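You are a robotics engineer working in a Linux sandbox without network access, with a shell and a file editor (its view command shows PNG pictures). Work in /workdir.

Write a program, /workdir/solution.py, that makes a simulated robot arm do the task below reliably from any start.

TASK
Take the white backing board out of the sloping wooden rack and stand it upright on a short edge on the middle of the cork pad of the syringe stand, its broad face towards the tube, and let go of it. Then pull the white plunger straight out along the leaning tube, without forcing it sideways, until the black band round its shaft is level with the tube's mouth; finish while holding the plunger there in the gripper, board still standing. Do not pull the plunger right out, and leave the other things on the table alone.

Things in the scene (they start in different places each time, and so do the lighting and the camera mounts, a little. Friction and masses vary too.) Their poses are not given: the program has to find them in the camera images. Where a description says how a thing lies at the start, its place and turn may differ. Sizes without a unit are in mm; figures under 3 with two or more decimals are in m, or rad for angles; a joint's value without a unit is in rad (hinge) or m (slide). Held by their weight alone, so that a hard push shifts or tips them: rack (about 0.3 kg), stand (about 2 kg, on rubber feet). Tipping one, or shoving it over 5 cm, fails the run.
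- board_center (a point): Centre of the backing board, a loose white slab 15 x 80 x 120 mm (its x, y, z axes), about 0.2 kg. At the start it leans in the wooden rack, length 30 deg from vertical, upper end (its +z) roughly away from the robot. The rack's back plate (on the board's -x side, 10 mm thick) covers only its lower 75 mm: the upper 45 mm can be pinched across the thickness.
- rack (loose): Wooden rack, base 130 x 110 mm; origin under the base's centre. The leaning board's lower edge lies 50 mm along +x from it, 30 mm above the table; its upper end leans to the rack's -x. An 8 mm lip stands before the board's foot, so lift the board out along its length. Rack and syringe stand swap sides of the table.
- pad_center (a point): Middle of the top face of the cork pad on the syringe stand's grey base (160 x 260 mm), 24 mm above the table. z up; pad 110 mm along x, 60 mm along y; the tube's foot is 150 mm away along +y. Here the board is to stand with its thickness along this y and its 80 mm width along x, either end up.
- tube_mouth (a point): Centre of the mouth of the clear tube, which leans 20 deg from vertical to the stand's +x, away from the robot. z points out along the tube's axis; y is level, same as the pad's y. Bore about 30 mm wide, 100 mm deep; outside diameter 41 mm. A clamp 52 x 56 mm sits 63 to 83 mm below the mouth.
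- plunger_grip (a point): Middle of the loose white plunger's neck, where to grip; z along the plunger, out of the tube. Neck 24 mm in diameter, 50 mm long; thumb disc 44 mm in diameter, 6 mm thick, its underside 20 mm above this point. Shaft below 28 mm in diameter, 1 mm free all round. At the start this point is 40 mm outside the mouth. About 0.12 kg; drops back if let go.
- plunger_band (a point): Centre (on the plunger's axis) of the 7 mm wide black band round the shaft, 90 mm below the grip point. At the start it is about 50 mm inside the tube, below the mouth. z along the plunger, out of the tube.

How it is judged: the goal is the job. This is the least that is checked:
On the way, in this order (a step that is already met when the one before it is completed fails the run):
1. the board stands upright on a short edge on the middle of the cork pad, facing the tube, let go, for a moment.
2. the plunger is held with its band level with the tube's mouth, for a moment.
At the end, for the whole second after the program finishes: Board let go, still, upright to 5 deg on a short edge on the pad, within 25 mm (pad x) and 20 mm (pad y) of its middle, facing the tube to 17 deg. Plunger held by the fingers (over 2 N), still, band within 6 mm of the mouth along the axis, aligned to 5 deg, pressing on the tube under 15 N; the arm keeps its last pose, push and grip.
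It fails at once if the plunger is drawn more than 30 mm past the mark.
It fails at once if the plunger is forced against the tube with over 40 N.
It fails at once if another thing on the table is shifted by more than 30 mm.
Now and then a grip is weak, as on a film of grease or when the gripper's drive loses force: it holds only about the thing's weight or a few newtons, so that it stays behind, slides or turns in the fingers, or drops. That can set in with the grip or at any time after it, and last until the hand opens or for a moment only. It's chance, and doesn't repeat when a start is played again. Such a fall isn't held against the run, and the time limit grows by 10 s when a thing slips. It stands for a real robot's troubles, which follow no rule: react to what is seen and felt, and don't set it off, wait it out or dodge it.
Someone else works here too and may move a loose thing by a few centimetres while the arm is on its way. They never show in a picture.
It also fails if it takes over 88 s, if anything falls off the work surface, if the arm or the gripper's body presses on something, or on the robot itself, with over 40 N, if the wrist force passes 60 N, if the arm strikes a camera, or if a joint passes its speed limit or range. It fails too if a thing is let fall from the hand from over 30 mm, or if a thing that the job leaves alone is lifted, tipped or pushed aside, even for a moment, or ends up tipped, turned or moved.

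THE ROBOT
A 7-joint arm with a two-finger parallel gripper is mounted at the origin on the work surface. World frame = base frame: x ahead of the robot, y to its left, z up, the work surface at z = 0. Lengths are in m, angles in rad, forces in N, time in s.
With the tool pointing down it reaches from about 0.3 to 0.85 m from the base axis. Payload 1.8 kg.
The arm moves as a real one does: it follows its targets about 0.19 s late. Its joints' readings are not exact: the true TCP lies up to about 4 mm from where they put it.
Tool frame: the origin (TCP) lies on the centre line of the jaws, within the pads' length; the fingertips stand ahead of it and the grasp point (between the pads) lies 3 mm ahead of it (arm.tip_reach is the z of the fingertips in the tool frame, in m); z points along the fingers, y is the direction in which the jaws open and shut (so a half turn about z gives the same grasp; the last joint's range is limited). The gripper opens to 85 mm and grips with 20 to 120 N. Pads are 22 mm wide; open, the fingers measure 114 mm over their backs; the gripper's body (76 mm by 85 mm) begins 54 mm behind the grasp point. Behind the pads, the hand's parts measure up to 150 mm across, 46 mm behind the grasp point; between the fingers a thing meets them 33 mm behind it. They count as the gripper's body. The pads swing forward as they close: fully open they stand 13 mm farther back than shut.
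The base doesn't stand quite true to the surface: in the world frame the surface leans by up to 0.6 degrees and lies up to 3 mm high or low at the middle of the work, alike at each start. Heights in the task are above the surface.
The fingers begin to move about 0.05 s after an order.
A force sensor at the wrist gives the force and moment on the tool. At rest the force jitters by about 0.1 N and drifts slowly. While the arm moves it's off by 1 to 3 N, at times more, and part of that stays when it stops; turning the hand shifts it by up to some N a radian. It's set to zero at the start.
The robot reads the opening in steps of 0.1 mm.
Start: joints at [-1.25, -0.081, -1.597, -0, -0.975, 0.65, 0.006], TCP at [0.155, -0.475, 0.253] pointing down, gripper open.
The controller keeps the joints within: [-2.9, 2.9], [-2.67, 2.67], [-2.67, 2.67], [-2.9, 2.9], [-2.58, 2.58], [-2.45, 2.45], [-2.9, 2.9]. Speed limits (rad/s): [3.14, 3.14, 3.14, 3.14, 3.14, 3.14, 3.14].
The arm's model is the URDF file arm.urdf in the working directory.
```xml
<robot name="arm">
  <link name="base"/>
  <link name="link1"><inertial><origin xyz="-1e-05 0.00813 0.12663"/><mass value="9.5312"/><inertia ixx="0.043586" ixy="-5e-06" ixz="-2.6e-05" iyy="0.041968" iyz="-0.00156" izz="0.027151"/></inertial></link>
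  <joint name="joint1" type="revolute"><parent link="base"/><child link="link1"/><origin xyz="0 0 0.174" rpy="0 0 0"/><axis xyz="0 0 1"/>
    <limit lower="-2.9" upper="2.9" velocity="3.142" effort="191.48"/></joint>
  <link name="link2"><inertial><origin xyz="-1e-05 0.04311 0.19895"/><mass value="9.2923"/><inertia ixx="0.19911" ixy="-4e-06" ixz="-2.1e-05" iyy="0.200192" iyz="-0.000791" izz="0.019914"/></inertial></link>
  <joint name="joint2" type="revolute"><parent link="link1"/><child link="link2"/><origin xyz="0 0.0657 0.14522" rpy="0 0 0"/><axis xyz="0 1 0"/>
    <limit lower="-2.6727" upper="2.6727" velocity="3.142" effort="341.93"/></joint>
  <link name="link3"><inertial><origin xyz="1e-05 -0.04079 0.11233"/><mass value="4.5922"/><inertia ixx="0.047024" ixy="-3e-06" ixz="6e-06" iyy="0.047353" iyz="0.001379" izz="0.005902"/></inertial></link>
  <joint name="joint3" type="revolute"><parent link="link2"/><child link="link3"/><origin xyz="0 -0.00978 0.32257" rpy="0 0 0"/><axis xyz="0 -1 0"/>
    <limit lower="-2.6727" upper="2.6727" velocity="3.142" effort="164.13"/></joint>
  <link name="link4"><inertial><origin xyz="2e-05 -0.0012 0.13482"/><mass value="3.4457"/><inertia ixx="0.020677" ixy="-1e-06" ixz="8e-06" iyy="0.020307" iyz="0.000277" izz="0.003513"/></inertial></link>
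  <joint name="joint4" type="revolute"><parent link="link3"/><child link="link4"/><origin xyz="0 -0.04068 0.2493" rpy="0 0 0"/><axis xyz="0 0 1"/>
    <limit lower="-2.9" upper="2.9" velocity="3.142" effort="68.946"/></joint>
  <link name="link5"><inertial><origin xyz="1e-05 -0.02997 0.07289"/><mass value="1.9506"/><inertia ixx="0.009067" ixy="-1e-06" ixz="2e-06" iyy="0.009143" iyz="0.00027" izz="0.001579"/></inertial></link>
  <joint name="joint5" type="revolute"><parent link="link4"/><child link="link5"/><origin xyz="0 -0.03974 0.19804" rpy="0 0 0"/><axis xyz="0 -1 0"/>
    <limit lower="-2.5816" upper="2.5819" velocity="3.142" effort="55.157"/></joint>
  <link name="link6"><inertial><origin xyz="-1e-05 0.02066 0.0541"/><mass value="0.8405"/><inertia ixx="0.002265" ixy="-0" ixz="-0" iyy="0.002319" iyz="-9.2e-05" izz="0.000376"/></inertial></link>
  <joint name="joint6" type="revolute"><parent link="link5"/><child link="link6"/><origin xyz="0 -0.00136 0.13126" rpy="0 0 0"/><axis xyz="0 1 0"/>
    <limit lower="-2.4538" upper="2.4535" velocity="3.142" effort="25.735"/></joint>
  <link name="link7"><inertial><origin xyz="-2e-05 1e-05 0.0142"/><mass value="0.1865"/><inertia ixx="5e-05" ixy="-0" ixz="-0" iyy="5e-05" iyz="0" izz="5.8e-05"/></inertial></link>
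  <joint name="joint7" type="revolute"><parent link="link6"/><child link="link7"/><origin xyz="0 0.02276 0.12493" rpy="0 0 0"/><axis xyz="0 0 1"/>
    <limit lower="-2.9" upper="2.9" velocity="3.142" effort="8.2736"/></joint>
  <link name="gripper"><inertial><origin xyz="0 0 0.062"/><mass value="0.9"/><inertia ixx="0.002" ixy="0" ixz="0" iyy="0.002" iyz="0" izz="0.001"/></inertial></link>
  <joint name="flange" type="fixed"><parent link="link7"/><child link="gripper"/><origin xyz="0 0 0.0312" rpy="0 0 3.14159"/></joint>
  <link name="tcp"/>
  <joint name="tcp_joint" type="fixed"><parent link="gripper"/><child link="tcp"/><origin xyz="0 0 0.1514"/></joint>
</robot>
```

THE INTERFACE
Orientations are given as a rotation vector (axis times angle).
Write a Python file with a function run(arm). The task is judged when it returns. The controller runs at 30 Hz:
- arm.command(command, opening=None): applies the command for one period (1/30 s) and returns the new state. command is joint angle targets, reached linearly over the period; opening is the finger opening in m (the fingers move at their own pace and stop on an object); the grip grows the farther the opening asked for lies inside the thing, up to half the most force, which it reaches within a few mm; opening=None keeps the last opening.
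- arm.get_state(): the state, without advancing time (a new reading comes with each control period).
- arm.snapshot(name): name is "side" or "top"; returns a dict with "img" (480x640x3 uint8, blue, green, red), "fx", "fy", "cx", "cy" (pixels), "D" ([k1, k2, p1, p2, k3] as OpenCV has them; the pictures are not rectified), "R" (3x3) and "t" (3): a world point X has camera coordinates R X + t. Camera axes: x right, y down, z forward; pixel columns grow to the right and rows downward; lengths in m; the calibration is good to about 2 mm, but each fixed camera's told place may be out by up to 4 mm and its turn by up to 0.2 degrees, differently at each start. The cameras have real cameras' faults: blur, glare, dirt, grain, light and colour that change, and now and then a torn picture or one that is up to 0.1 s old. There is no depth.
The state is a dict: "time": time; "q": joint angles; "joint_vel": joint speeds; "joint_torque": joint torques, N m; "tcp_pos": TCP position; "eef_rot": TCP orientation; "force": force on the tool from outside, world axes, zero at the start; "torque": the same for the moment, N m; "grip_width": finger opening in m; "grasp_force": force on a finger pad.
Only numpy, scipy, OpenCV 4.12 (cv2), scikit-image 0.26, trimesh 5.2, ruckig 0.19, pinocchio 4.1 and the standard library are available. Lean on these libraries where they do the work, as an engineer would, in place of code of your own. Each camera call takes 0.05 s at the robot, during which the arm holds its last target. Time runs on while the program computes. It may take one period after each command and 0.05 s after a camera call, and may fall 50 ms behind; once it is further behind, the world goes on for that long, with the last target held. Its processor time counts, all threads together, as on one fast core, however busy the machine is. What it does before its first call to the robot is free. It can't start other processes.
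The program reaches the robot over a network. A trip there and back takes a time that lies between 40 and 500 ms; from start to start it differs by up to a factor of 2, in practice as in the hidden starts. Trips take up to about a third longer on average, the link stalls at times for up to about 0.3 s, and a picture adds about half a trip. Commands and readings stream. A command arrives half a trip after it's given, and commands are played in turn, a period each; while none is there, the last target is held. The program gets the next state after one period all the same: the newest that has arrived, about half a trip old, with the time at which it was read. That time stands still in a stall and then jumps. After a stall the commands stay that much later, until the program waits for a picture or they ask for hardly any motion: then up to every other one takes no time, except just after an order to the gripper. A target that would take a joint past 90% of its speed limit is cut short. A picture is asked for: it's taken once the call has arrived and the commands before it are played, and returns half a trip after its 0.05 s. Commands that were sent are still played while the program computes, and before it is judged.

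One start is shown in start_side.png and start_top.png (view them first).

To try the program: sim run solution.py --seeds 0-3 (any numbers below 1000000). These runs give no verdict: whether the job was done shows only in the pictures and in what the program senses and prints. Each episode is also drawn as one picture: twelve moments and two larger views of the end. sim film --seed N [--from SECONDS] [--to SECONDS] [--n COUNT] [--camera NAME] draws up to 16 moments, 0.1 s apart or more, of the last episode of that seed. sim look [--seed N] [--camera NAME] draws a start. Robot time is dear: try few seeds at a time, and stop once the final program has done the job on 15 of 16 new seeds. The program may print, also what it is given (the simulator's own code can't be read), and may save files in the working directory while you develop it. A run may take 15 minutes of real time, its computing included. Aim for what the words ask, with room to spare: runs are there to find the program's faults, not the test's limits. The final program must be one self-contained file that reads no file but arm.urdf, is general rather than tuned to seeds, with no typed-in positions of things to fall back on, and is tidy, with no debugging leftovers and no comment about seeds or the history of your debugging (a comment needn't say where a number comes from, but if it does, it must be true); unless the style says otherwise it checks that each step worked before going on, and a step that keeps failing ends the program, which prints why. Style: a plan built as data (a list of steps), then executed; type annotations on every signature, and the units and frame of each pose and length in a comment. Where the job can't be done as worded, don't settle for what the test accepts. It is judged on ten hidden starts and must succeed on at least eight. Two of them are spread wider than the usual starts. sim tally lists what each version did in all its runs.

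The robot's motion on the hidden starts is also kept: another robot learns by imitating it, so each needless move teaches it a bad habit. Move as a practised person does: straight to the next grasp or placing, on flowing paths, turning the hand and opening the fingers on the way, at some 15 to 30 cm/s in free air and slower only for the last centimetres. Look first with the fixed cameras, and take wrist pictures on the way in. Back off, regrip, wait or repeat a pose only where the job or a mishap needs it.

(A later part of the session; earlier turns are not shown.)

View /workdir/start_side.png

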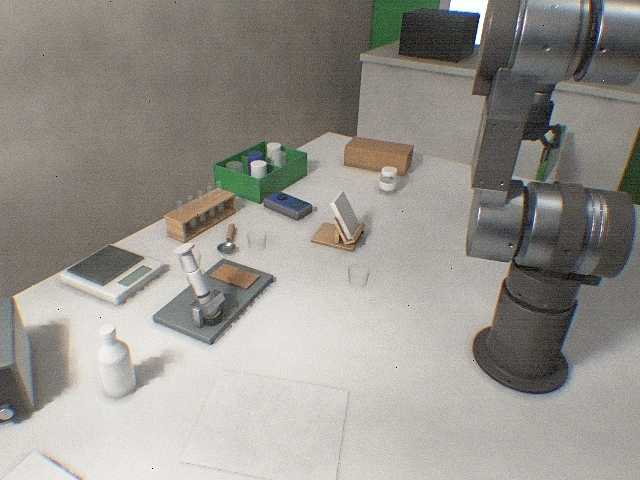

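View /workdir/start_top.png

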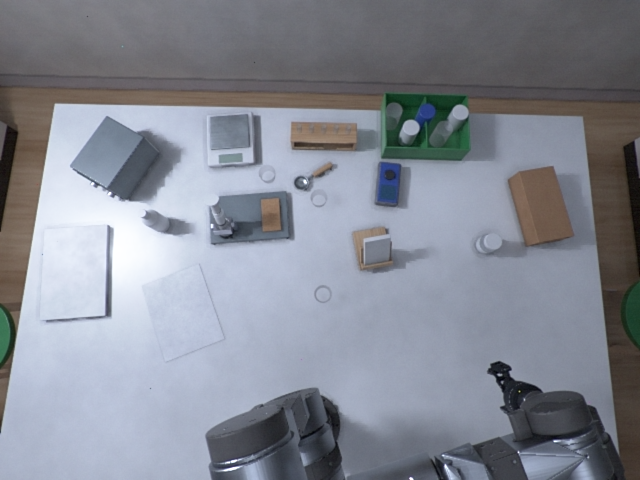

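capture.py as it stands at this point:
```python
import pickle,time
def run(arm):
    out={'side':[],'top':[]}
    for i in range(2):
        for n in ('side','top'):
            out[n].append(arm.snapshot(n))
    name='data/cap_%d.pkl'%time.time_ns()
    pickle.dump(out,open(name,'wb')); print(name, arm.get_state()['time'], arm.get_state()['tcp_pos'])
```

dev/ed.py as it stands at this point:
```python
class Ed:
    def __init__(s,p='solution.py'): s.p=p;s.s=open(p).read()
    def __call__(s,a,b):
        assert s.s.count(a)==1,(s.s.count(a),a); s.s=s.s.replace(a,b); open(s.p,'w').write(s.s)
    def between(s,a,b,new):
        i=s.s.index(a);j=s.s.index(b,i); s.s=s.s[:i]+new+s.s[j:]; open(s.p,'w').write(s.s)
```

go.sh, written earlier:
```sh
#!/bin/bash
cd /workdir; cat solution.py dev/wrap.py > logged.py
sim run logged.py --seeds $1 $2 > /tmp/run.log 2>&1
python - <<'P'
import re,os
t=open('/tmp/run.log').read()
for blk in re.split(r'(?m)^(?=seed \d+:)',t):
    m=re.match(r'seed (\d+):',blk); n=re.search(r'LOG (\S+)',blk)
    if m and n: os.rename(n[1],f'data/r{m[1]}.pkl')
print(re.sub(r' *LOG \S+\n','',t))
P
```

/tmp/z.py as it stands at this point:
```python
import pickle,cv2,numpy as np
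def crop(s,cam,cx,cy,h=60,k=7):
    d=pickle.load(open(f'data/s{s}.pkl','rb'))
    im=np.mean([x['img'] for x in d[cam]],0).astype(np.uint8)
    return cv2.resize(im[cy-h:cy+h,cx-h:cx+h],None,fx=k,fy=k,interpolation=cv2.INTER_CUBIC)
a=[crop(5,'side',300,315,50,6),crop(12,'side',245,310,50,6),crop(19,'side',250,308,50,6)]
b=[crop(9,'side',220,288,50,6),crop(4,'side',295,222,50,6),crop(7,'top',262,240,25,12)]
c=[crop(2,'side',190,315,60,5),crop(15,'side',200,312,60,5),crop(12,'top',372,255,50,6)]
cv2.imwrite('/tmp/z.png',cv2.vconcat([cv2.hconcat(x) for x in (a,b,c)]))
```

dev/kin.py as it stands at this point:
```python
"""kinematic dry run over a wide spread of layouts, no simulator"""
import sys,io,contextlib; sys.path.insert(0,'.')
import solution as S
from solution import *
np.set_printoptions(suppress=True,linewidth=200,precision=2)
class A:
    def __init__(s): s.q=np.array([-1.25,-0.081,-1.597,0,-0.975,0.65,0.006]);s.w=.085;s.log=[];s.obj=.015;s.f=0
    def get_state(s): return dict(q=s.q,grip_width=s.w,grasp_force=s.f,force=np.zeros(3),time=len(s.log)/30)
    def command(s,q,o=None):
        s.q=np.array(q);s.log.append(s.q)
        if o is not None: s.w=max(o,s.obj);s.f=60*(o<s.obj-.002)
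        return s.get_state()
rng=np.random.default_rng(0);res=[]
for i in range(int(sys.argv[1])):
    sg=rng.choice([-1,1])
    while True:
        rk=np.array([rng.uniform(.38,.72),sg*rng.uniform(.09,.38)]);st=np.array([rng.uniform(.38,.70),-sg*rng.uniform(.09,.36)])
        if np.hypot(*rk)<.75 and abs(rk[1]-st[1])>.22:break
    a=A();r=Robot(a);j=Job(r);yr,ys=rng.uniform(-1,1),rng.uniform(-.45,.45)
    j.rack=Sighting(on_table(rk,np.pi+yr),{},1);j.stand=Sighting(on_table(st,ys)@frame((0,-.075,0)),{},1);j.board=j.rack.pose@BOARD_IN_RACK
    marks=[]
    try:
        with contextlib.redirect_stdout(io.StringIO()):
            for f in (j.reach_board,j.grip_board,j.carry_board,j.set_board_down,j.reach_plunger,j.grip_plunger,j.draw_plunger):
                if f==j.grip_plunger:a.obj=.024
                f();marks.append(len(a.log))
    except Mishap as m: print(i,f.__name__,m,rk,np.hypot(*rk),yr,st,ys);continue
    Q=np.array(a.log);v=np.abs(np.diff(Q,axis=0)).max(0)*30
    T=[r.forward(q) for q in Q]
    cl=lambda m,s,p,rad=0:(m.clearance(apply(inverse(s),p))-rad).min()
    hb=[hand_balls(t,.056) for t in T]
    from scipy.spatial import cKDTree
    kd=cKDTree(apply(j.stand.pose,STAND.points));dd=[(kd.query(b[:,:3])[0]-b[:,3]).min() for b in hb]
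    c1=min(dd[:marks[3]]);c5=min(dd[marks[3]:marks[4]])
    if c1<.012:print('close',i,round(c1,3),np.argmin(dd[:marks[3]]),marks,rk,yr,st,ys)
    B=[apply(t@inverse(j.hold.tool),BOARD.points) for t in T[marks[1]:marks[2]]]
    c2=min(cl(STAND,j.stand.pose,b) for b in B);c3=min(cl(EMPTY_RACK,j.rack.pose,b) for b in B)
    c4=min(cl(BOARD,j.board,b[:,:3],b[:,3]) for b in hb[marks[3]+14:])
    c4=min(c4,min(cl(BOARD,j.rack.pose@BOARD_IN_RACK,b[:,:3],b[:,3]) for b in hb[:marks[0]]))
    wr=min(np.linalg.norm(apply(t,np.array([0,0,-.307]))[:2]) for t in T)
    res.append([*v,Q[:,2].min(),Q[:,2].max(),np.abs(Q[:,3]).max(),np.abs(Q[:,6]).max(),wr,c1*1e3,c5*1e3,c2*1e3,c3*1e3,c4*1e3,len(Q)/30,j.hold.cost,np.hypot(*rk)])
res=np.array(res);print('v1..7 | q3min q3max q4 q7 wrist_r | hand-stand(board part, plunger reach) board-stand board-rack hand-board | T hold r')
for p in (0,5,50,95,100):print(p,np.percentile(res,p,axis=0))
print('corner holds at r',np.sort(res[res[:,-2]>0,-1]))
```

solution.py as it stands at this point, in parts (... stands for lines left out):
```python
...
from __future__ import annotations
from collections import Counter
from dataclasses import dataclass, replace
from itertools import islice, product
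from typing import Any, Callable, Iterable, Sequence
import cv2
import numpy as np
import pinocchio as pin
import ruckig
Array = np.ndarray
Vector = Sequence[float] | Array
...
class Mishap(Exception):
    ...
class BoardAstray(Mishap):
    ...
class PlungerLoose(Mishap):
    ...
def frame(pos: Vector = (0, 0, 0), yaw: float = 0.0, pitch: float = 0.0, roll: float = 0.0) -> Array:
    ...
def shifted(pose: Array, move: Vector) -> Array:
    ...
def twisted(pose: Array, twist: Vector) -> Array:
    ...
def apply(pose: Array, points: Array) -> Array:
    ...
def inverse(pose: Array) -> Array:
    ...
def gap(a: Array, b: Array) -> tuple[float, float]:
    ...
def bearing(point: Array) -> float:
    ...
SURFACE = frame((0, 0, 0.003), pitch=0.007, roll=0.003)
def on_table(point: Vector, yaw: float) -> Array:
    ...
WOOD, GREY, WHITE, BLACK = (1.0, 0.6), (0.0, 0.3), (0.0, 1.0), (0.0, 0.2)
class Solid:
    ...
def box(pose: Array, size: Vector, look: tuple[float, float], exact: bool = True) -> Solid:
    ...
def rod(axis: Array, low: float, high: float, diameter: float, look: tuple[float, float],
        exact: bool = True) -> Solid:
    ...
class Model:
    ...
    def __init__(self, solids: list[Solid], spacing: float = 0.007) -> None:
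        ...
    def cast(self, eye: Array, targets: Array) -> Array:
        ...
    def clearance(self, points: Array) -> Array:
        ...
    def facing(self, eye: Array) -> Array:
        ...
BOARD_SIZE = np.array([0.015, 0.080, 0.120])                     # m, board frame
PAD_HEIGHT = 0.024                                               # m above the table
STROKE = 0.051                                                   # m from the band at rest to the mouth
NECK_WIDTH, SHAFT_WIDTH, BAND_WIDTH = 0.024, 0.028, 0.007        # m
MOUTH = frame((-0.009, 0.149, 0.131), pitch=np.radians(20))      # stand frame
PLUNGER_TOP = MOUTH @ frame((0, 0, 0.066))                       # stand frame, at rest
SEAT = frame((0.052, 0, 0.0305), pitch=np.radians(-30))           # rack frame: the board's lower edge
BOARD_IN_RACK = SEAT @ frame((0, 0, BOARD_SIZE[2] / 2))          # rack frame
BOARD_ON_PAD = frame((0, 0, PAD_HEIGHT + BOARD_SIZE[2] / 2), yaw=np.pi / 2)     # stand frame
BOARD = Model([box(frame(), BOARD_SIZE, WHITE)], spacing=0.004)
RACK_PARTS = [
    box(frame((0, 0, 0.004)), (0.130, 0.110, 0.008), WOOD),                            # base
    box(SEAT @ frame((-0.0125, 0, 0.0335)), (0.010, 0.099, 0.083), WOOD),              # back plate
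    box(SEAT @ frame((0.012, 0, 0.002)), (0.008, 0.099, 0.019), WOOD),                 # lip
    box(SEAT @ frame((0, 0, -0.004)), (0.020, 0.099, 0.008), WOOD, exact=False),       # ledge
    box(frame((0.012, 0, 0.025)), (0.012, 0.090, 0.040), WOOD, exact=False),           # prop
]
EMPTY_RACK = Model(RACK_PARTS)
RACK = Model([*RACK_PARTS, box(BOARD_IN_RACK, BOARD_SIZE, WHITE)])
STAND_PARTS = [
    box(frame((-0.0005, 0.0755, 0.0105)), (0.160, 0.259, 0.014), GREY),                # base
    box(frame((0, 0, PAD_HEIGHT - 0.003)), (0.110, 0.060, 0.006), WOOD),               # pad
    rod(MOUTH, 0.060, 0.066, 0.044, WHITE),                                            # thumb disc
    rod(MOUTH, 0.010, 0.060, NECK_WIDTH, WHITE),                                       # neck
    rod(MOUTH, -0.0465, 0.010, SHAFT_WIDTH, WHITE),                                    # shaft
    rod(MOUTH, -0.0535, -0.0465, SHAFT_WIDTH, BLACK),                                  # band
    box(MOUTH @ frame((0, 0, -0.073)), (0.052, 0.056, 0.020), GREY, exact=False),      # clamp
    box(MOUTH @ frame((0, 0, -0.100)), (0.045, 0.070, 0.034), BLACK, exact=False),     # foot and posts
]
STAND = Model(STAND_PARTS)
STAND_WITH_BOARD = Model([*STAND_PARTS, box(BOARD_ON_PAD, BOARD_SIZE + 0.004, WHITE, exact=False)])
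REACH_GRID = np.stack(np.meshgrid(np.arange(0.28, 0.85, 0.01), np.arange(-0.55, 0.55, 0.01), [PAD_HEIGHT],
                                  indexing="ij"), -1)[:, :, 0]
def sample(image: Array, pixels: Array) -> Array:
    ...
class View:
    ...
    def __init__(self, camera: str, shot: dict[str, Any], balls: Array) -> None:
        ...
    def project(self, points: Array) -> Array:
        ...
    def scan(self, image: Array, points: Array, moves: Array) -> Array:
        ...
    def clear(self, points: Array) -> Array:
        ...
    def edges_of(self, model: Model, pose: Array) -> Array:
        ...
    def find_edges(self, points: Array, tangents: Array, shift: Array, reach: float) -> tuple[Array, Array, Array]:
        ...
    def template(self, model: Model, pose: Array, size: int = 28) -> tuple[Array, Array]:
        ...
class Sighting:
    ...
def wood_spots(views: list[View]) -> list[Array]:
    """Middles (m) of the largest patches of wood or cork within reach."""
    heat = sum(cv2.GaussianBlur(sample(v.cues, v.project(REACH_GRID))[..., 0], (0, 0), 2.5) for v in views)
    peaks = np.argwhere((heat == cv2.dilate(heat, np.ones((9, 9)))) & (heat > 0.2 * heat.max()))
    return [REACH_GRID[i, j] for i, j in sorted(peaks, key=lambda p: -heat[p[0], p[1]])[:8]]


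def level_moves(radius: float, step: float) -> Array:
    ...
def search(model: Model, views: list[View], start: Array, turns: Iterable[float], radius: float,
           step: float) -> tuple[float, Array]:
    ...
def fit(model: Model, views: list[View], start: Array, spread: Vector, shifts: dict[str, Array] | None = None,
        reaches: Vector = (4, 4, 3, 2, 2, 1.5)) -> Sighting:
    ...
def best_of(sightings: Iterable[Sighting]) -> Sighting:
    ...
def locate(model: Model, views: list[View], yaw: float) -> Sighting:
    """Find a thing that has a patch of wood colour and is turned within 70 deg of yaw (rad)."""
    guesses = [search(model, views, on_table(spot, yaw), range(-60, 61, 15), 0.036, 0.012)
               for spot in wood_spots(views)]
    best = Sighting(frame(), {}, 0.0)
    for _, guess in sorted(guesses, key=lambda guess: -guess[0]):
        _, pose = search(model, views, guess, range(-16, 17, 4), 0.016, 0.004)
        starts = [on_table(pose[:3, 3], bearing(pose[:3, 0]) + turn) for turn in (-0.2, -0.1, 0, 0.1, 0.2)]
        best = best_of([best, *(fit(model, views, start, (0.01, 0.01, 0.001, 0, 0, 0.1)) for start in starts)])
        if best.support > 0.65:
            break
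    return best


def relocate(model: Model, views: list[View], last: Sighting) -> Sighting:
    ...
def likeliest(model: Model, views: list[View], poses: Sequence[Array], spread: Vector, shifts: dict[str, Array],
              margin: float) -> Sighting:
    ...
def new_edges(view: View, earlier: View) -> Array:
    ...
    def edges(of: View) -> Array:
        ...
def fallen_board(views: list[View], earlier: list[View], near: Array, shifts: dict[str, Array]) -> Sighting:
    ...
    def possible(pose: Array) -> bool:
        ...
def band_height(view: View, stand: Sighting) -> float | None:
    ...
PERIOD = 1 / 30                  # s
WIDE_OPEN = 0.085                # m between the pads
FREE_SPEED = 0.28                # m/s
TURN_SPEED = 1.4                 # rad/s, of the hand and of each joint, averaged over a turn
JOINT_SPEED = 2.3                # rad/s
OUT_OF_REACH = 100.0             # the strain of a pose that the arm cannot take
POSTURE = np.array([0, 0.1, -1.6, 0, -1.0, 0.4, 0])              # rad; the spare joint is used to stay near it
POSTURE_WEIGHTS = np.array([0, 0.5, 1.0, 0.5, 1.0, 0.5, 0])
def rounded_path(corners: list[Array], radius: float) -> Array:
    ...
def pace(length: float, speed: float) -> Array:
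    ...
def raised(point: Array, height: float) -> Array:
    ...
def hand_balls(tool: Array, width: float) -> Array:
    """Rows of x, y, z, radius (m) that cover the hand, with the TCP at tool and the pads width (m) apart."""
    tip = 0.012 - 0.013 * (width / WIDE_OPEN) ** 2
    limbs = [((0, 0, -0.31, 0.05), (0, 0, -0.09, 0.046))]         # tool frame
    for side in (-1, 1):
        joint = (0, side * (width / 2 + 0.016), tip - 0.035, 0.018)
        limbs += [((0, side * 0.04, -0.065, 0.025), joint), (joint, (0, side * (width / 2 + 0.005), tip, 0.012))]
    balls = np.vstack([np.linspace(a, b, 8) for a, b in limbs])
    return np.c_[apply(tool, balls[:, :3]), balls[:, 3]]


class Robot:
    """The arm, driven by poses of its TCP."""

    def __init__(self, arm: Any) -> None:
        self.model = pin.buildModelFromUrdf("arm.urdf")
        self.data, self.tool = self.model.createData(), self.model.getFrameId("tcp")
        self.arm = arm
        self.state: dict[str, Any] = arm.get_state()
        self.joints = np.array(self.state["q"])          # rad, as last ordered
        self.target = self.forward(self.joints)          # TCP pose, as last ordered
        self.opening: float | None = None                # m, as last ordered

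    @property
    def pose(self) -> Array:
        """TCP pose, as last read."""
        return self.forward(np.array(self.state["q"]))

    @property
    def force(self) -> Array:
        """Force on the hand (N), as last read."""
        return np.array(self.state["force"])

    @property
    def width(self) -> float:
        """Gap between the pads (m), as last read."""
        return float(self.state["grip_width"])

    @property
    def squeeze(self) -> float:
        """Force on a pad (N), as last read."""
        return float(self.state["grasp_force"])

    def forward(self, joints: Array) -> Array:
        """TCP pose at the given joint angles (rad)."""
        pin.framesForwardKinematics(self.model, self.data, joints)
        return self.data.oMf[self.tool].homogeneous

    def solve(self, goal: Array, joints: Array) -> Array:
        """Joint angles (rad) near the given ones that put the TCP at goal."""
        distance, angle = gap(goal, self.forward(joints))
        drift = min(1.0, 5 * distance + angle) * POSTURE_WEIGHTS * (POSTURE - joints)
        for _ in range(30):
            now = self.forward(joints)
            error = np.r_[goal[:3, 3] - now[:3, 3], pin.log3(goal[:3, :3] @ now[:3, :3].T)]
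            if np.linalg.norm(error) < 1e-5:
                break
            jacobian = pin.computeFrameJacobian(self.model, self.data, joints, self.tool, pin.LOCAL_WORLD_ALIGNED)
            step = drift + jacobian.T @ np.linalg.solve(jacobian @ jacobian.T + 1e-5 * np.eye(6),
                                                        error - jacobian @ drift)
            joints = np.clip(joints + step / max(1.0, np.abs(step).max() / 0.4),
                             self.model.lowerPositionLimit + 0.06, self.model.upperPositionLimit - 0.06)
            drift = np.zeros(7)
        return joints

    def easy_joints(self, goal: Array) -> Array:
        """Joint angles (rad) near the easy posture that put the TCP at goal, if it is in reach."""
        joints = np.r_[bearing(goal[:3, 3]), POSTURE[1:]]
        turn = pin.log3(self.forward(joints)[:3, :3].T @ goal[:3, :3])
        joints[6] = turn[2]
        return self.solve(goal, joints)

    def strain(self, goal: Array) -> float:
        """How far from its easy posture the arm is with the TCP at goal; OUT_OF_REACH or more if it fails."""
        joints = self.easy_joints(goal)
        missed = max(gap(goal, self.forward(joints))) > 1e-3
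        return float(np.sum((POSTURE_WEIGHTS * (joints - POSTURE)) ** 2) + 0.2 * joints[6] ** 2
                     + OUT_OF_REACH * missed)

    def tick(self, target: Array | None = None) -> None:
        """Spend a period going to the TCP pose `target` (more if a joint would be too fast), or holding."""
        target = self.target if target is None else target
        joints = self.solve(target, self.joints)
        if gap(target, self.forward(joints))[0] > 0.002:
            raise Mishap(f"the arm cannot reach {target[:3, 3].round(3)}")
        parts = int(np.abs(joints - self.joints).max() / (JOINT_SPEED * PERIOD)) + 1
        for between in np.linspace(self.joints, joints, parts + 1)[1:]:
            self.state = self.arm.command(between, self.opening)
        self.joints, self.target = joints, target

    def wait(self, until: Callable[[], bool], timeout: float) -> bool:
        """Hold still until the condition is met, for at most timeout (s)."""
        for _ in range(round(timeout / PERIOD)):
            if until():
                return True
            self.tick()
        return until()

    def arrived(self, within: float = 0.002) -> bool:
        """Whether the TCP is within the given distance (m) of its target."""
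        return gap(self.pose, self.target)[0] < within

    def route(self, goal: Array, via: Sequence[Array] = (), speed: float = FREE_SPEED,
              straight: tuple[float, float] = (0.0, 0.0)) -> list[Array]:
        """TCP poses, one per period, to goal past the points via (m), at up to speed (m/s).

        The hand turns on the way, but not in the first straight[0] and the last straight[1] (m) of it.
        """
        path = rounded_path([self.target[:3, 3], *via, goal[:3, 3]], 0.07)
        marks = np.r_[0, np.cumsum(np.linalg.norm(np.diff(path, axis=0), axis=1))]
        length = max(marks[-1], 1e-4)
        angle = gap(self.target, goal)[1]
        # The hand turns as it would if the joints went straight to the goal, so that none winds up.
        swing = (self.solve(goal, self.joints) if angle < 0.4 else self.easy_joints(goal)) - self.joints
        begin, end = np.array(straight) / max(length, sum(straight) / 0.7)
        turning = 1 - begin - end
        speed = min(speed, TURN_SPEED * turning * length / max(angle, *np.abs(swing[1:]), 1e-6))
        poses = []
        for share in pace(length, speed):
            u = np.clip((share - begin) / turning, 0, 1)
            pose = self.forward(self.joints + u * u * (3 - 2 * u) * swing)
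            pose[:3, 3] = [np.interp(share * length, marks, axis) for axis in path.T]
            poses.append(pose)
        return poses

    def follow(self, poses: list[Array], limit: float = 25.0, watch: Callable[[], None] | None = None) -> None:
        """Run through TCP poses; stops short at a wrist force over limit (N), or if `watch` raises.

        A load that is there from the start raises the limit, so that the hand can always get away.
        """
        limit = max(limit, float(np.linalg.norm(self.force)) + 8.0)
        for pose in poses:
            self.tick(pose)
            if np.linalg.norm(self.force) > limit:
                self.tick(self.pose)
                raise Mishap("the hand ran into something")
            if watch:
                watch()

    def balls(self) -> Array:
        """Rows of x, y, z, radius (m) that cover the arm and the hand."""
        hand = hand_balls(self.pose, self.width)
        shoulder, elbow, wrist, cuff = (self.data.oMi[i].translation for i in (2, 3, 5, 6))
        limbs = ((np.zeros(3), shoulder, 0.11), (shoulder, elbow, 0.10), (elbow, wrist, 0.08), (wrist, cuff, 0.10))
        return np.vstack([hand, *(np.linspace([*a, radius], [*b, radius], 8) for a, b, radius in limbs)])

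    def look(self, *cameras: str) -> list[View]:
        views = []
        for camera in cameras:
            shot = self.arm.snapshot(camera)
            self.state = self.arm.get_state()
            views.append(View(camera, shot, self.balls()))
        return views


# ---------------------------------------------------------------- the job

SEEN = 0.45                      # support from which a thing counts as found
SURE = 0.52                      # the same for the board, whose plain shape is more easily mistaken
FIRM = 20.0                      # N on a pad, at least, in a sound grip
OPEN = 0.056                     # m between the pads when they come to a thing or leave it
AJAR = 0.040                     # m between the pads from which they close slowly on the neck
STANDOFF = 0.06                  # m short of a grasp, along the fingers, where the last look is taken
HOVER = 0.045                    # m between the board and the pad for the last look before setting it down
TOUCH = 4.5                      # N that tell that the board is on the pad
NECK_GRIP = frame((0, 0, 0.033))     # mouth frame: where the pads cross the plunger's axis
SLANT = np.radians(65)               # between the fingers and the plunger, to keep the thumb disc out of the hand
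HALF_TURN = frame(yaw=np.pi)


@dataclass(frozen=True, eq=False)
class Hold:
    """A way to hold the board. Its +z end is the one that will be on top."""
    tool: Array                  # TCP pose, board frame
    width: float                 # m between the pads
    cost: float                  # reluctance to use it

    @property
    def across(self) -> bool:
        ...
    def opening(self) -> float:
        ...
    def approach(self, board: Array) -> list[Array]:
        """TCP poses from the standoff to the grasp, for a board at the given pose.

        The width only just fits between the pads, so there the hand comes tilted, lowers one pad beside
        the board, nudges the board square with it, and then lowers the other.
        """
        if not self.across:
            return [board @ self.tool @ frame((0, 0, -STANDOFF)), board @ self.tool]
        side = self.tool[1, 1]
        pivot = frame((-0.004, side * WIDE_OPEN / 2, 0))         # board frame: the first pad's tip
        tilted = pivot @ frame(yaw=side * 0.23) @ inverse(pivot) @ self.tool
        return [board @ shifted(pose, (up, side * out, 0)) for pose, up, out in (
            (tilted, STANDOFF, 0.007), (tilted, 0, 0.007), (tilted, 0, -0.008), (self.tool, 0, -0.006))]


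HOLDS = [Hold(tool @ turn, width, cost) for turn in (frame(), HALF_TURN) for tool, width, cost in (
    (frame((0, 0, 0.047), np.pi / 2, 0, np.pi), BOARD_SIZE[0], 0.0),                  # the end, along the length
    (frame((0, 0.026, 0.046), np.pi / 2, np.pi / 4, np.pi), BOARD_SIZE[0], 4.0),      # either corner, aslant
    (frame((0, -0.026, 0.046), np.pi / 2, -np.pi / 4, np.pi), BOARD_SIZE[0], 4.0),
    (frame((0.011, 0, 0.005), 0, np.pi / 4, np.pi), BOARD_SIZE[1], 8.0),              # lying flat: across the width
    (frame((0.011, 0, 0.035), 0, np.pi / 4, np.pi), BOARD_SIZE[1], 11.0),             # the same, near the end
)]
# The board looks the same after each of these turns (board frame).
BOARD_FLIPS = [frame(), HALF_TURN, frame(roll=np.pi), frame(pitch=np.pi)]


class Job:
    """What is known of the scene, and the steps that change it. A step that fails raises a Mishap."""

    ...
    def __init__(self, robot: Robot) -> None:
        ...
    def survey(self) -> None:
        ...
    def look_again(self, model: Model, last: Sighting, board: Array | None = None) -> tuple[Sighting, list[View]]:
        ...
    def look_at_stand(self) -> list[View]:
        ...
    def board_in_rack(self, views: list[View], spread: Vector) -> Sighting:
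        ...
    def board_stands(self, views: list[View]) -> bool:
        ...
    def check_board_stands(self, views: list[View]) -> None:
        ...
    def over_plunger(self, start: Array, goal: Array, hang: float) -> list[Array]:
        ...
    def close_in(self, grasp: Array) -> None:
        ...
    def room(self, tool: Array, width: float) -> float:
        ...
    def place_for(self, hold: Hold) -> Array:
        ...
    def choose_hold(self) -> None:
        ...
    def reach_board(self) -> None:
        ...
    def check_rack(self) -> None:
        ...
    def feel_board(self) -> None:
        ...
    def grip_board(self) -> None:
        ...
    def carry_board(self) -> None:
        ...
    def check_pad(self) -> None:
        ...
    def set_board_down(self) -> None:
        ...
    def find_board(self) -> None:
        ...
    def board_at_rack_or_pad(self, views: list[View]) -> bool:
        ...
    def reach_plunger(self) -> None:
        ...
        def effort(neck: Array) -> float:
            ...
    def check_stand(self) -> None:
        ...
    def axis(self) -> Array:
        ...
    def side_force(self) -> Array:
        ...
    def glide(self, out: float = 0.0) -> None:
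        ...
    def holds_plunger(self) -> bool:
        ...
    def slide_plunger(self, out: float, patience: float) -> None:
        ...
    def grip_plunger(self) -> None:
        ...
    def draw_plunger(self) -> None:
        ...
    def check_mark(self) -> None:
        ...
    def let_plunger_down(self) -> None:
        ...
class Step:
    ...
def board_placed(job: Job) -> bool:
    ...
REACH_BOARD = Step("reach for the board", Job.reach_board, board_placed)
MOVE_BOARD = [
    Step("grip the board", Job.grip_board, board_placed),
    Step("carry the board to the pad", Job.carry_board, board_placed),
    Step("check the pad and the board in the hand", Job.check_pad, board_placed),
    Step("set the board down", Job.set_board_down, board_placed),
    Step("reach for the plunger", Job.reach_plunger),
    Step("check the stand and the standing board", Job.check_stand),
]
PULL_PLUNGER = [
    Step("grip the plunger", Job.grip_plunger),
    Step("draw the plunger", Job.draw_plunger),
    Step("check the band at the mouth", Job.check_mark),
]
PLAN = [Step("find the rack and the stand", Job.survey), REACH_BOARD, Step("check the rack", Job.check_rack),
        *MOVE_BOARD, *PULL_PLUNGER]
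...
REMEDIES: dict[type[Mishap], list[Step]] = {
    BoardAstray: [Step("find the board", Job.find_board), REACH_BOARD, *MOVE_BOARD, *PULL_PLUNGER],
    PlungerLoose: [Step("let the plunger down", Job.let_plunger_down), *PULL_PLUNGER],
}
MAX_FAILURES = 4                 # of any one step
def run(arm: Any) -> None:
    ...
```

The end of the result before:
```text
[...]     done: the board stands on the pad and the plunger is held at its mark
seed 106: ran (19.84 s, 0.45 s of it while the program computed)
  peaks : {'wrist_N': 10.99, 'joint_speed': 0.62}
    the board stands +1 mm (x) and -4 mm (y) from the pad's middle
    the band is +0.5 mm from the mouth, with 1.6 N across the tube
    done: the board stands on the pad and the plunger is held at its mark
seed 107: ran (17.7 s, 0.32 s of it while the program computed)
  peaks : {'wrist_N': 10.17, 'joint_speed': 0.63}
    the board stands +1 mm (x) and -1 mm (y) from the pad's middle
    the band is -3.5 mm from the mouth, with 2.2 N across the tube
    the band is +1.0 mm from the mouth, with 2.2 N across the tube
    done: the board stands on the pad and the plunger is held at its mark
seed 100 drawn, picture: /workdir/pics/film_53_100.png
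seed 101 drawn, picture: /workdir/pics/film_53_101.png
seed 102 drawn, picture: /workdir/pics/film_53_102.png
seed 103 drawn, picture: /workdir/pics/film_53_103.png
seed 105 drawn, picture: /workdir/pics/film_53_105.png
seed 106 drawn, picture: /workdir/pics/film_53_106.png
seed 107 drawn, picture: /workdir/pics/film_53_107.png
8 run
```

```bash
cd /workdir; cat > dev/cap.sh <<'E'
sim run capture.py --seeds $1 > /tmp/cap.log; python - <<'P'
import re,os
for s,n in re.findall(r'seed (\d+):.*?(data/cap_\d+.pkl)',open('/tmp/cap.log').read(),re.S): os.rename(n,f'data/s{s}.pkl')
P
E
bash dev/cap.sh 104; cat > dev/see.py <<'E'
import sys,pickle,time; sys.path.insert(0,'.')
from solution import *
np.set_printoptions(suppress=True,linewidth=200,precision=3)
class A:
    def get_state(s): return dict(q=np.array([-1.25,-0.081,-1.597,0,-0.975,0.65,0.006]),grip_width=.085)
r=Robot(A());R=[]
for s in sys.argv[1:]:
    d=pickle.load(open(f'data/s{s}.pkl','rb'));V=[View(c,d[c][0],r.balls()) for c in ('side','top')]
    t=time.process_time();o=[locate(STAND,V,0),locate(RACK,V,np.pi)]
    print(s,[(round(x.support,2),x.pose[:2,3],round(np.degrees(bearing(x.pose[:3,0])))) for x in o],round(time.process_time()-t,2),np.array(wood_spots(V))[:,:2].tolist() if len(sys.argv)<4 else '')
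    T=[]
    for v in V:
        y0=130 if v.camera=='side' else 110
        I=cv2.resize(np.clip(v.colour**2-10,0,255).astype(np.uint8)[y0:y0+240,120:520],None,fx=2.4,fy=2.4,interpolation=2)
        for m,x in zip((STAND,RACK),o):
            for p in v.project(apply(x.pose,m.points[v.edges_of(m,x.pose)])):cv2.circle(I,((p-[120,y0]+.5)*2.4).astype(int),1,(0,0,255),-1)
        T.append(I)
    R.append(cv2.hconcat(T))
    if len(sys.argv)<4:R.append(cv2.hconcat([cv2.resize(cv2.cvtColor((v.cues[120:360,120:520,0]*1700).astype(np.uint8),8),None,fx=2.4,fy=2.4) for v in V]))
cv2.imwrite('/tmp/z.png',cv2.vconcat(R[:4]))
E
OMP_NUM_THREADS=1 python dev/see.py 104
```

View /tmp/z.png

```text
104 [(0.81, array([0.613, 0.2  ]), -3), (0.35, array([ 0.635, -0.085]), -101)] 0.42 [[0.6200000000000003, 0.20000000000000062], [0.5900000000000003, -0.05999999999999961], [0.8300000000000005, -0.009999999999999565]]
```

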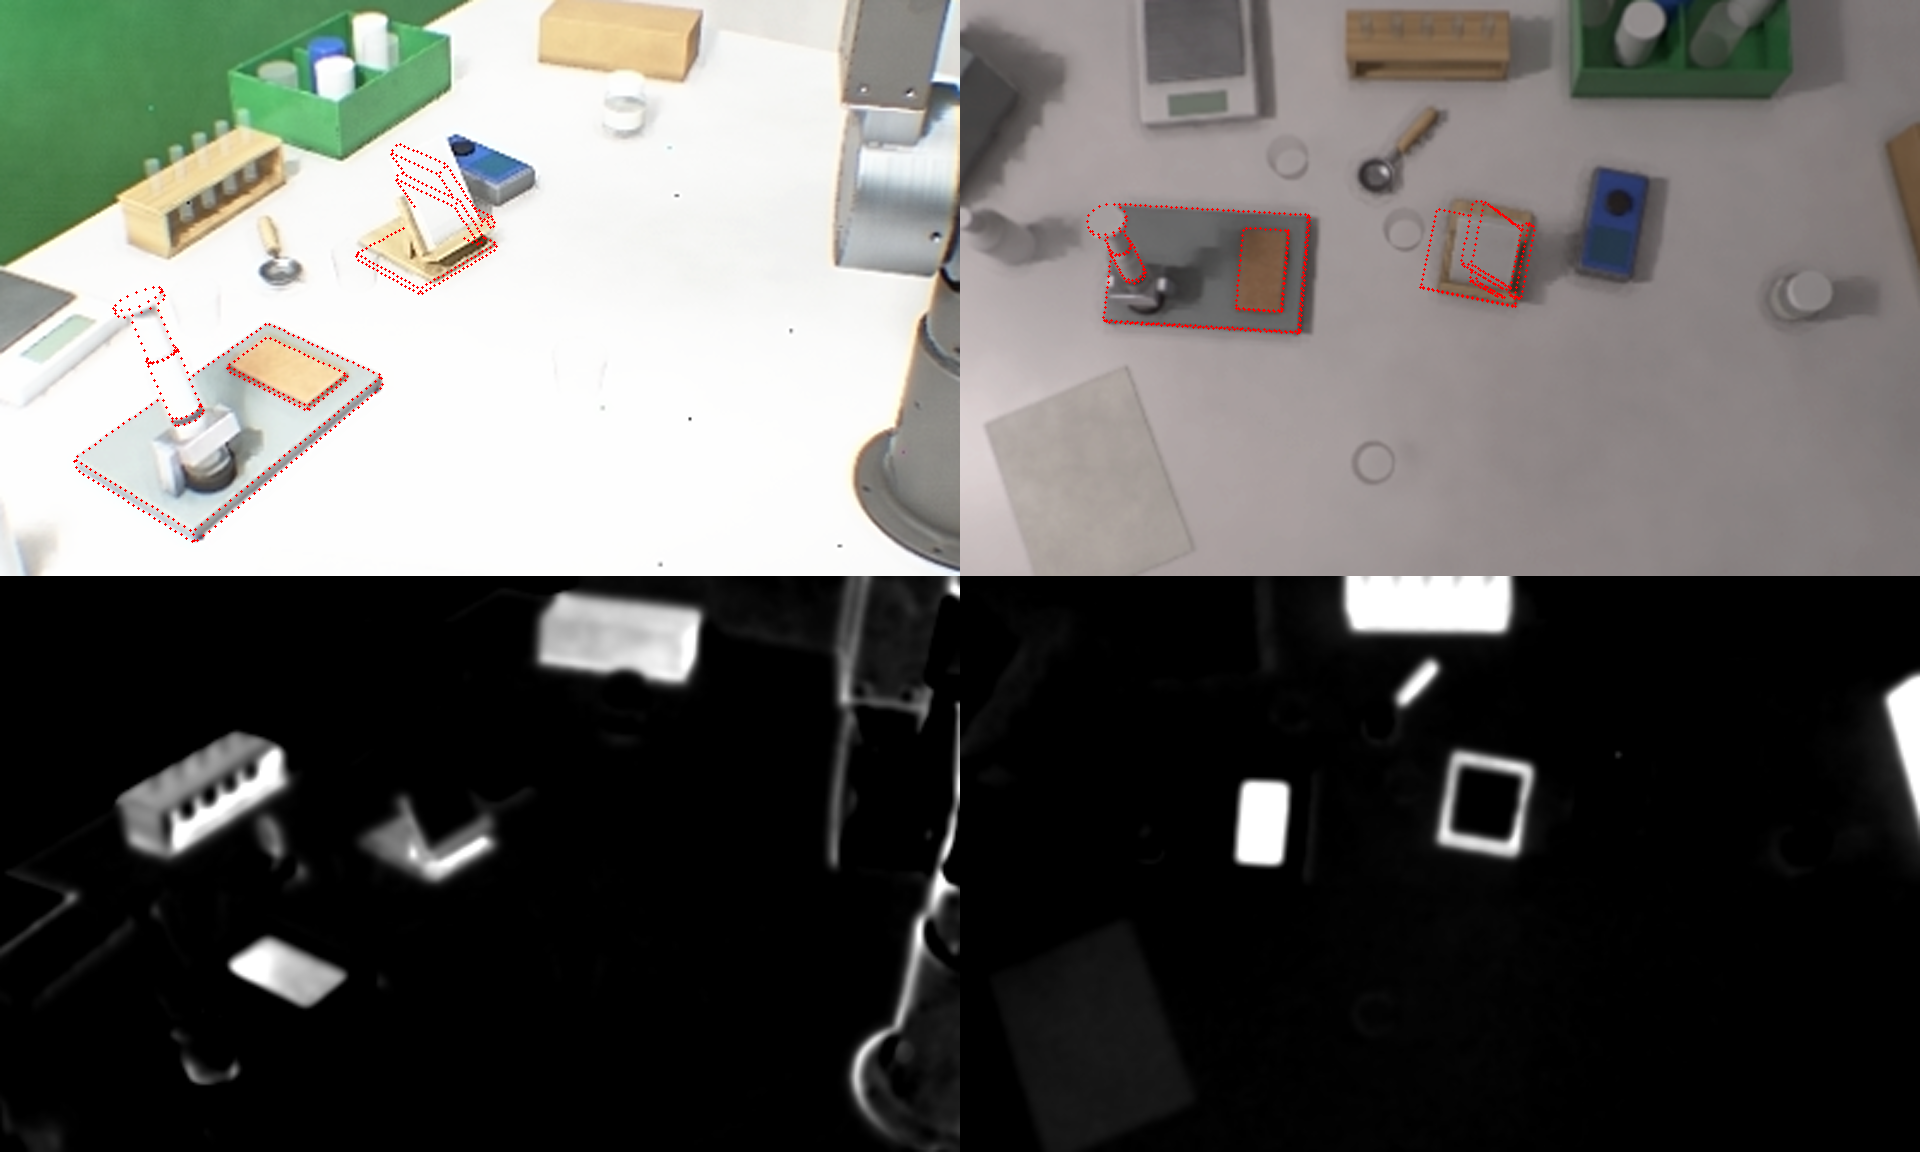

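```bash
cd /workdir; python - <<'E'
import sys; sys.path.insert(0,'dev')
from ed import Ed
e=Ed()
e("[..., 0], (0, 0), 2.5) for v","[..., 0], (0, 0), 4.0) for v")
e("range(-60, 61, 15), 0.036, 0.012)","range(-60, 61, 15), 0.056, 0.008)")
e("heat > 0.2 * heat.max()","heat > 0.12 * heat.max()")
E
sed -i 's/range(2)/range(1)/' capture.py; bash dev/cap.sh 20-59; OMP_NUM_THREADS=1 python dev/see.py 104 $(seq 0 59) | sed 's/array//g'; dev/go.sh 102; dev/go.sh 107
```

```text
104 [(0.81, ([0.613, 0.2  ]), -3), (0.75, ([ 0.644, -0.099]), 170)] 0.5 
0 [(0.72, ([0.632, 0.101]), 8), (0.75, ([ 0.458, -0.274]), 132)] 0.73 
1 [(0.83, ([ 0.511, -0.369]), -3), (0.85, ([0.635, 0.107]), 169)] 0.63 
2 [(0.83, ([0.568, 0.231]), -15), (0.84, ([ 0.614, -0.261]), -176)] 0.61 
3 [(0.86, ([0.626, 0.114]), -8), (0.85, ([ 0.497, -0.238]), 162)] 0.57 
4 [(0.77, ([0.647, 0.128]), 15), (0.84, ([ 0.617, -0.108]), -150)] 0.95 
5 [(0.84, ([ 0.467, -0.303]), -16), (0.78, ([0.42 , 0.188]), -168)] 0.85 
6 [(0.84, ([ 0.562, -0.178]), 13), (0.68, ([0.545, 0.189]), 177)] 0.61 
7 [(0.85, ([ 0.566, -0.239]), 11), (0.73, ([0.569, 0.173]), 163)] 0.73 
8 [(0.88, ([0.611, 0.044]), -4), (0.84, ([ 0.548, -0.155]), -173)] 0.74 
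9 [(0.81, ([ 0.477, -0.356]), -9), (0.73, ([0.644, 0.238]), 140)] 0.6 
10 [(0.86, ([0.554, 0.081]), 12), (0.87, ([ 0.67 , -0.156]), -173)] 0.75 
11 [(0.82, ([0.492, 0.083]), -13), (0.76, ([ 0.467, -0.27 ]), 133)] 0.81 
12 [(0.87, ([ 0.51 , -0.284]), -13), (0.84, ([0.533, 0.286]), -177)] 0.63 
13 [(0.84, ([ 0.601, -0.358]), -17), (0.76, ([0.478, 0.191]), 167)] 0.87 
14 [(0.82, ([ 0.553, -0.258]), 7), (0.73, ([0.582, 0.201]), 180)] 0.83 
15 [(0.79, ([0.603, 0.208]), -5), (0.81, ([ 0.53 , -0.123]), 162)] 0.53 
16 [(0.81, ([ 0.538, -0.348]), 12), (0.8, ([0.63 , 0.269]), -176)] 1.09 
17 [(0.87, ([0.425, 0.086]), 4), (0.79, ([ 0.584, -0.354]), 153)] 0.51 
18 [(0.84, ([ 0.65, -0.18]), 3), (0.72, ([0.562, 0.191]), 145)] 0.51 
19 [(0.8, ([ 0.468, -0.379]), 2), (0.69, ([0.522, 0.236]), 162)] 0.69 
20 [(0.77, ([ 0.567, -0.403]), 17), (0.81, ([0.434, 0.138]), 171)] 0.63 
21 [(0.89, ([ 0.538, -0.26 ]), -11), (0.73, ([0.557, 0.324]), 149)] 0.67 
22 [(0.83, ([ 0.571, -0.317]), 11), (0.71, ([0.651, 0.246]), -160)] 1.03 
23 [(0.88, ([0.57 , 0.171]), -10), (0.79, ([ 0.489, -0.198]), 155)] 1.1 
24 [(0.85, ([ 0.557, -0.358]), -14), (0.73, ([0.459, 0.282]), -154)] 0.65 
25 [(0.81, ([0.593, 0.047]), 13), (0.83, ([ 0.485, -0.241]), -166)] 0.93 
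26 [(0.85, ([0.448, 0.086]), -12), (0.82, ([ 0.564, -0.135]), -155)] 0.63 
27 [(0.87, ([ 0.555, -0.288]), -10), (0.74, ([0.476, 0.174]), 149)] 0.79 
28 [(0.82, ([0.638, 0.128]), 16), (0.8, ([ 0.703, -0.097]), -173)] 0.91 
29 [(0.86, ([0.594, 0.115]), -4), (0.85, ([ 0.602, -0.113]), -155)] 0.66 
30 [(0.81, ([0.547, 0.08 ]), -13), (0.85, ([ 0.505, -0.244]), 168)] 0.78 
31 [(0.84, ([ 0.544, -0.291]), -11), (0.77, ([0.477, 0.154]), -169)] 0.53 
32 [(0.84, ([ 0.598, -0.342]), 6), (0.64, ([0.674, 0.248]), 162)] 0.85 
33 [(0.85, ([ 0.469, -0.235]), 1), (0.75, ([0.551, 0.139]), 157)] 1.06 
34 [(0.85, ([0.531, 0.118]), 14), (0.78, ([ 0.511, -0.279]), 174)] 0.51 
35 [(0.78, ([ 0.605, -0.179]), 14), (0.85, ([0.501, 0.117]), -167)] 0.94 
36 [(0.82, ([0.497, 0.064]), 13), (0.86, ([ 0.605, -0.143]), 179)] 0.65 
37 [(0.83, ([ 0.456, -0.397]), -15), (0.75, ([0.56, 0.21]), -163)] 0.65 
38 [(0.81, ([0.542, 0.025]), 0), (0.78, ([ 0.481, -0.167]), -164)] 0.77 
39 [(0.79, ([ 0.467, -0.413]), -9), (0.65, ([0.641, 0.232]), 159)] 0.87 
40 [(0.84, ([ 0.449, -0.367]), -6), (0.69, ([0.453, 0.245]), 152)] 0.54 
41 [(0.76, ([ 0.522, -0.211]), 14), (0.79, ([0.651, 0.15 ]), -163)] 0.78 
42 [(0.78, ([0.583, 0.102]), 12), (0.84, ([ 0.546, -0.149]), -175)] 0.92 
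43 [(0.89, ([0.472, 0.019]), -8), (0.75, ([ 0.481, -0.369]), -162)] 0.63 
44 [(0.84, ([0.56 , 0.252]), -6), (0.83, ([ 0.474, -0.193]), -160)] 0.53 
45 [(0.87, ([0.607, 0.109]), 3), (0.84, ([ 0.508, -0.194]), -145)] 0.5 
46 [(0.8, ([0.65 , 0.161]), 9), (0.82, ([ 0.498, -0.248]), 166)] 0.79 
47 [(0.85, ([0.61 , 0.112]), 12), (0.78, ([ 0.591, -0.268]), 150)] 0.76 
48 [(0.83, ([0.615, 0.188]), 1), (0.87, ([ 0.567, -0.104]), -138)] 0.66 
49 [(0.77, ([0.6  , 0.162]), 17), (0.87, ([ 0.527, -0.178]), -174)] 0.65 
50 [(0.84, ([0.524, 0.1  ]), 2), (0.8, ([ 0.559, -0.231]), -154)] 0.68 
51 [(0.85, ([ 0.594, -0.348]), 8), (0.8, ([0.478, 0.225]), -166)] 0.66 
52 [(0.83, ([ 0.539, -0.353]), -17), (0.7, ([0.508, 0.168]), 161)] 0.82 
53 [(0.8, ([ 0.477, -0.348]), 7), (0.7, ([0.578, 0.239]), -158)] 0.64 
54 [(0.89, ([ 0.566, -0.243]), -13), (0.84, ([0.585, 0.167]), -174)] 0.69 
55 [(0.82, ([ 0.605, -0.349]), 15), (0.83, ([0.498, 0.162]), 168)] 0.64 
56 [(0.81, ([0.573, 0.206]), -4), (0.84, ([ 0.572, -0.321]), -167)] 0.67 
57 [(0.84, ([0.589, 0.119]), 8), (0.84, ([ 0.62 , -0.334]), 166)] 0.64 
58 [(0.76, ([ 0.427, -0.35 ]), -12), (0.7, ([0.486, 0.281]), -169)] 0.64 
59 [(0.79, ([ 0.584, -0.222]), 16), (0.73, ([0.532, 0.172]), 167)] 0.66 
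seed 102: ran (16.61 s, 0.71 s of it while the program computed)
  peaks : {'wrist_N': 7.83, 'joint_speed': 0.62}
    the board stands +3 mm (x) and -3 mm (y) from the pad's middle
    the band is +0.0 mm from the mouth, with 0.2 N across the tube
    done: the board stands on the pad and the plunger is held at its mark
seed 102 drawn, picture: /workdir/pics/film_95_102.png
1 run

seed 107: ran (17.04 s, 0.52 s of it while the program computed)
  peaks : {'wrist_N': 14.02, 'joint_speed': 0.63}
    the board stands +1 mm (x) and -1 mm (y) from the pad's middle
    the band is -1.0 mm from the mouth, with 2.9 N across the tube
    done: the board stands on the pad and the plunger is held at its mark
seed 107 drawn, picture: /workdir/pics/film_96_107.png
1 run
```

```bash
cd /workdir; OMP_NUM_THREADS=1 python dev/see.py 104 $(seq 0 59) > /tmp/lay.txt; python - <<'E'
import sys; sys.path.insert(0,'dev')
from ed import Ed
e=Ed()
e("    cost: float                  # reluctance to use it\n","    cost: float                  # reluctance to use it\n    standoff: float = STANDOFF   # m\n")
e("frame((0, 0, -STANDOFF)), board @ self.tool]","frame((0, 0, -self.standoff)), board @ self.tool]")
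e("(tilted, STANDOFF, 0.007)","(tilted, self.standoff, 0.007)")
e("# The board looks the same","# At the very end of the arm's reach there is only room for a shorter standoff.\nHOLDS += [replace(hold, standoff=0.04, cost=hold.cost + 2) for hold in HOLDS if not hold.across]\n# The board looks the same")
s=open('dev/kin.py').read()
a=s.index("for i in range(int(");b=s.index("    j.rack=")
s=s[:a]+'''import re
L=np.array([[float(x) for x in re.findall(r'-?\\d+\\.?\\d*',l)][1:9] for l in open('/tmp/lay.txt')]);k=float(sys.argv[1])
for i,l in enumerate(L):
    ys=np.radians(l[3])*k;yr=np.radians((l[7]%360)-180)*k
    st=l[1:3]+.075*np.array([-np.sin(ys),np.cos(ys)]);rk=l[5:7]
    st,rk=(c+k*(p-c) for p in (st,rk) for c in [np.array([.55,.21*np.sign(p[1])])])
    a=A();r=Robot(a);j=Job(r)
'''+s[b:]
open('dev/kin2.py','w').write(s)
E
export OMP_NUM_THREADS=1; python dev/kin2.py 1; python dev/kin2.py 1.35; python dev/kin.py 300
```

```text
v1..7 | q3min q3max q4 q7 wrist_r | hand-stand(board part, plunger reach) board-stand board-rack hand-board | T hold r
0 [ 0.54  0.59  0.62  0.23  0.28  0.49  0.6  -2.38 -1.22  0.04  0.73  0.28 22.77 21.59 24.37 -0.   10.82 12.97  0.    0.46]
5 [ 0.57  0.63  0.81  0.33  0.31  0.56  0.74 -2.34 -1.14  0.13  0.88  0.28 52.14 24.36 25.97 -0.   13.23 13.2   0.    0.51]
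50 [ 0.74  1.83  1.94  0.59  0.39  1.76  1.59 -2.13 -0.86  0.3   1.47  0.38 62.91 34.93 42.4   0.   13.37 14.83  0.    0.58]
95 [ 1.21  2.03  2.16  1.51  0.99  2.08  2.09 -1.74 -0.22  0.86  1.85  0.45 62.92 35.05 45.    0.   13.52 16.27  0.    0.7 ]
100 [ 1.45  2.14  2.17  1.89  1.18  2.17  2.12 -1.71 -0.09  0.98  1.87  0.49 62.92 35.05 45.    0.   13.59 16.4   2.    0.72]
corner holds at r [0.71]
v1..7 | q3min q3max q4 q7 wrist_r | hand-stand(board part, plunger reach) board-stand board-rack hand-board | T hold r
0 [ 0.51  0.56  0.67  0.17  0.23  0.47  0.56 -2.44 -1.31  0.04  0.54  0.27 22.78 21.73 14.45 -0.   12.17 12.9   0.    0.41]
5 [ 0.56  0.62  0.73  0.32  0.29  0.51  0.7  -2.34 -1.24  0.12  0.75  0.29 42.32 31.99 27.29 -0.   12.5  13.2   0.    0.48]
50 [ 0.79  1.58  1.87  0.82  0.39  1.7   1.7  -2.04 -0.88  0.42  1.48  0.4  62.91 34.93 45.    0.   13.37 14.83  0.    0.58]
95 [ 1.22  2.    2.19  1.61  0.91  2.12  2.09 -1.75 -0.3   0.92  1.9   0.47 75.25 35.05 45.    0.   13.53 16.47  4.    0.73]
100 [ 1.5   2.14  2.26  1.79  1.06  2.24  2.12 -1.73 -0.14  0.99  1.91  0.5  75.25 35.05 45.    0.   13.72 16.63  4.    0.76]
corner holds at r [0.72 0.72 0.73 0.73 0.75 0.76 0.76]
244 reach_board the board lies where the hand cannot take it [ 0.69 -0.26] 0.7353106858708554 -0.3569699024567101 [0.39 0.3 ] 0.40680665601287286
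v1..7 | q3min q3max q4 q7 wrist_r | hand-stand(board part, plunger reach) board-stand board-rack hand-board | T hold r
0 [ 0.47  0.41  0.5   0.18  0.19  0.32  0.41 -2.43 -1.44  0.03  0.41  0.26 23.45 21.54 23.3  -0.    2.44 12.8   0.    0.4 ]
5 [ 0.54  0.6   0.67  0.3   0.25  0.51  0.62 -2.33 -1.31  0.13  0.65  0.29 37.16 22.07 27.19 -0.   12.92 13.27  0.    0.44]
50 [ 0.8   1.56  1.78  0.82  0.41  1.68  1.55 -2.03 -0.84  0.44  1.47  0.39 62.91 34.87 45.    0.   13.33 14.8   0.    0.59]
95 [ 1.47  2.01  2.23  1.64  1.02  2.16  2.09 -1.77 -0.2   0.92  1.93  0.48 62.93 35.05 45.    0.   13.52 16.67  0.    0.72]
100 [ 1.61  2.13  2.3   1.9   1.2   2.3   2.17 -1.68 -0.05  0.99  2.03  0.5  75.25 35.05 45.    0.   13.9  17.27  6.    0.74]
corner holds at r [0.71 0.71 0.71 0.72 0.72 0.72 0.72 0.73 0.73 0.73 0.73 0.74]
```

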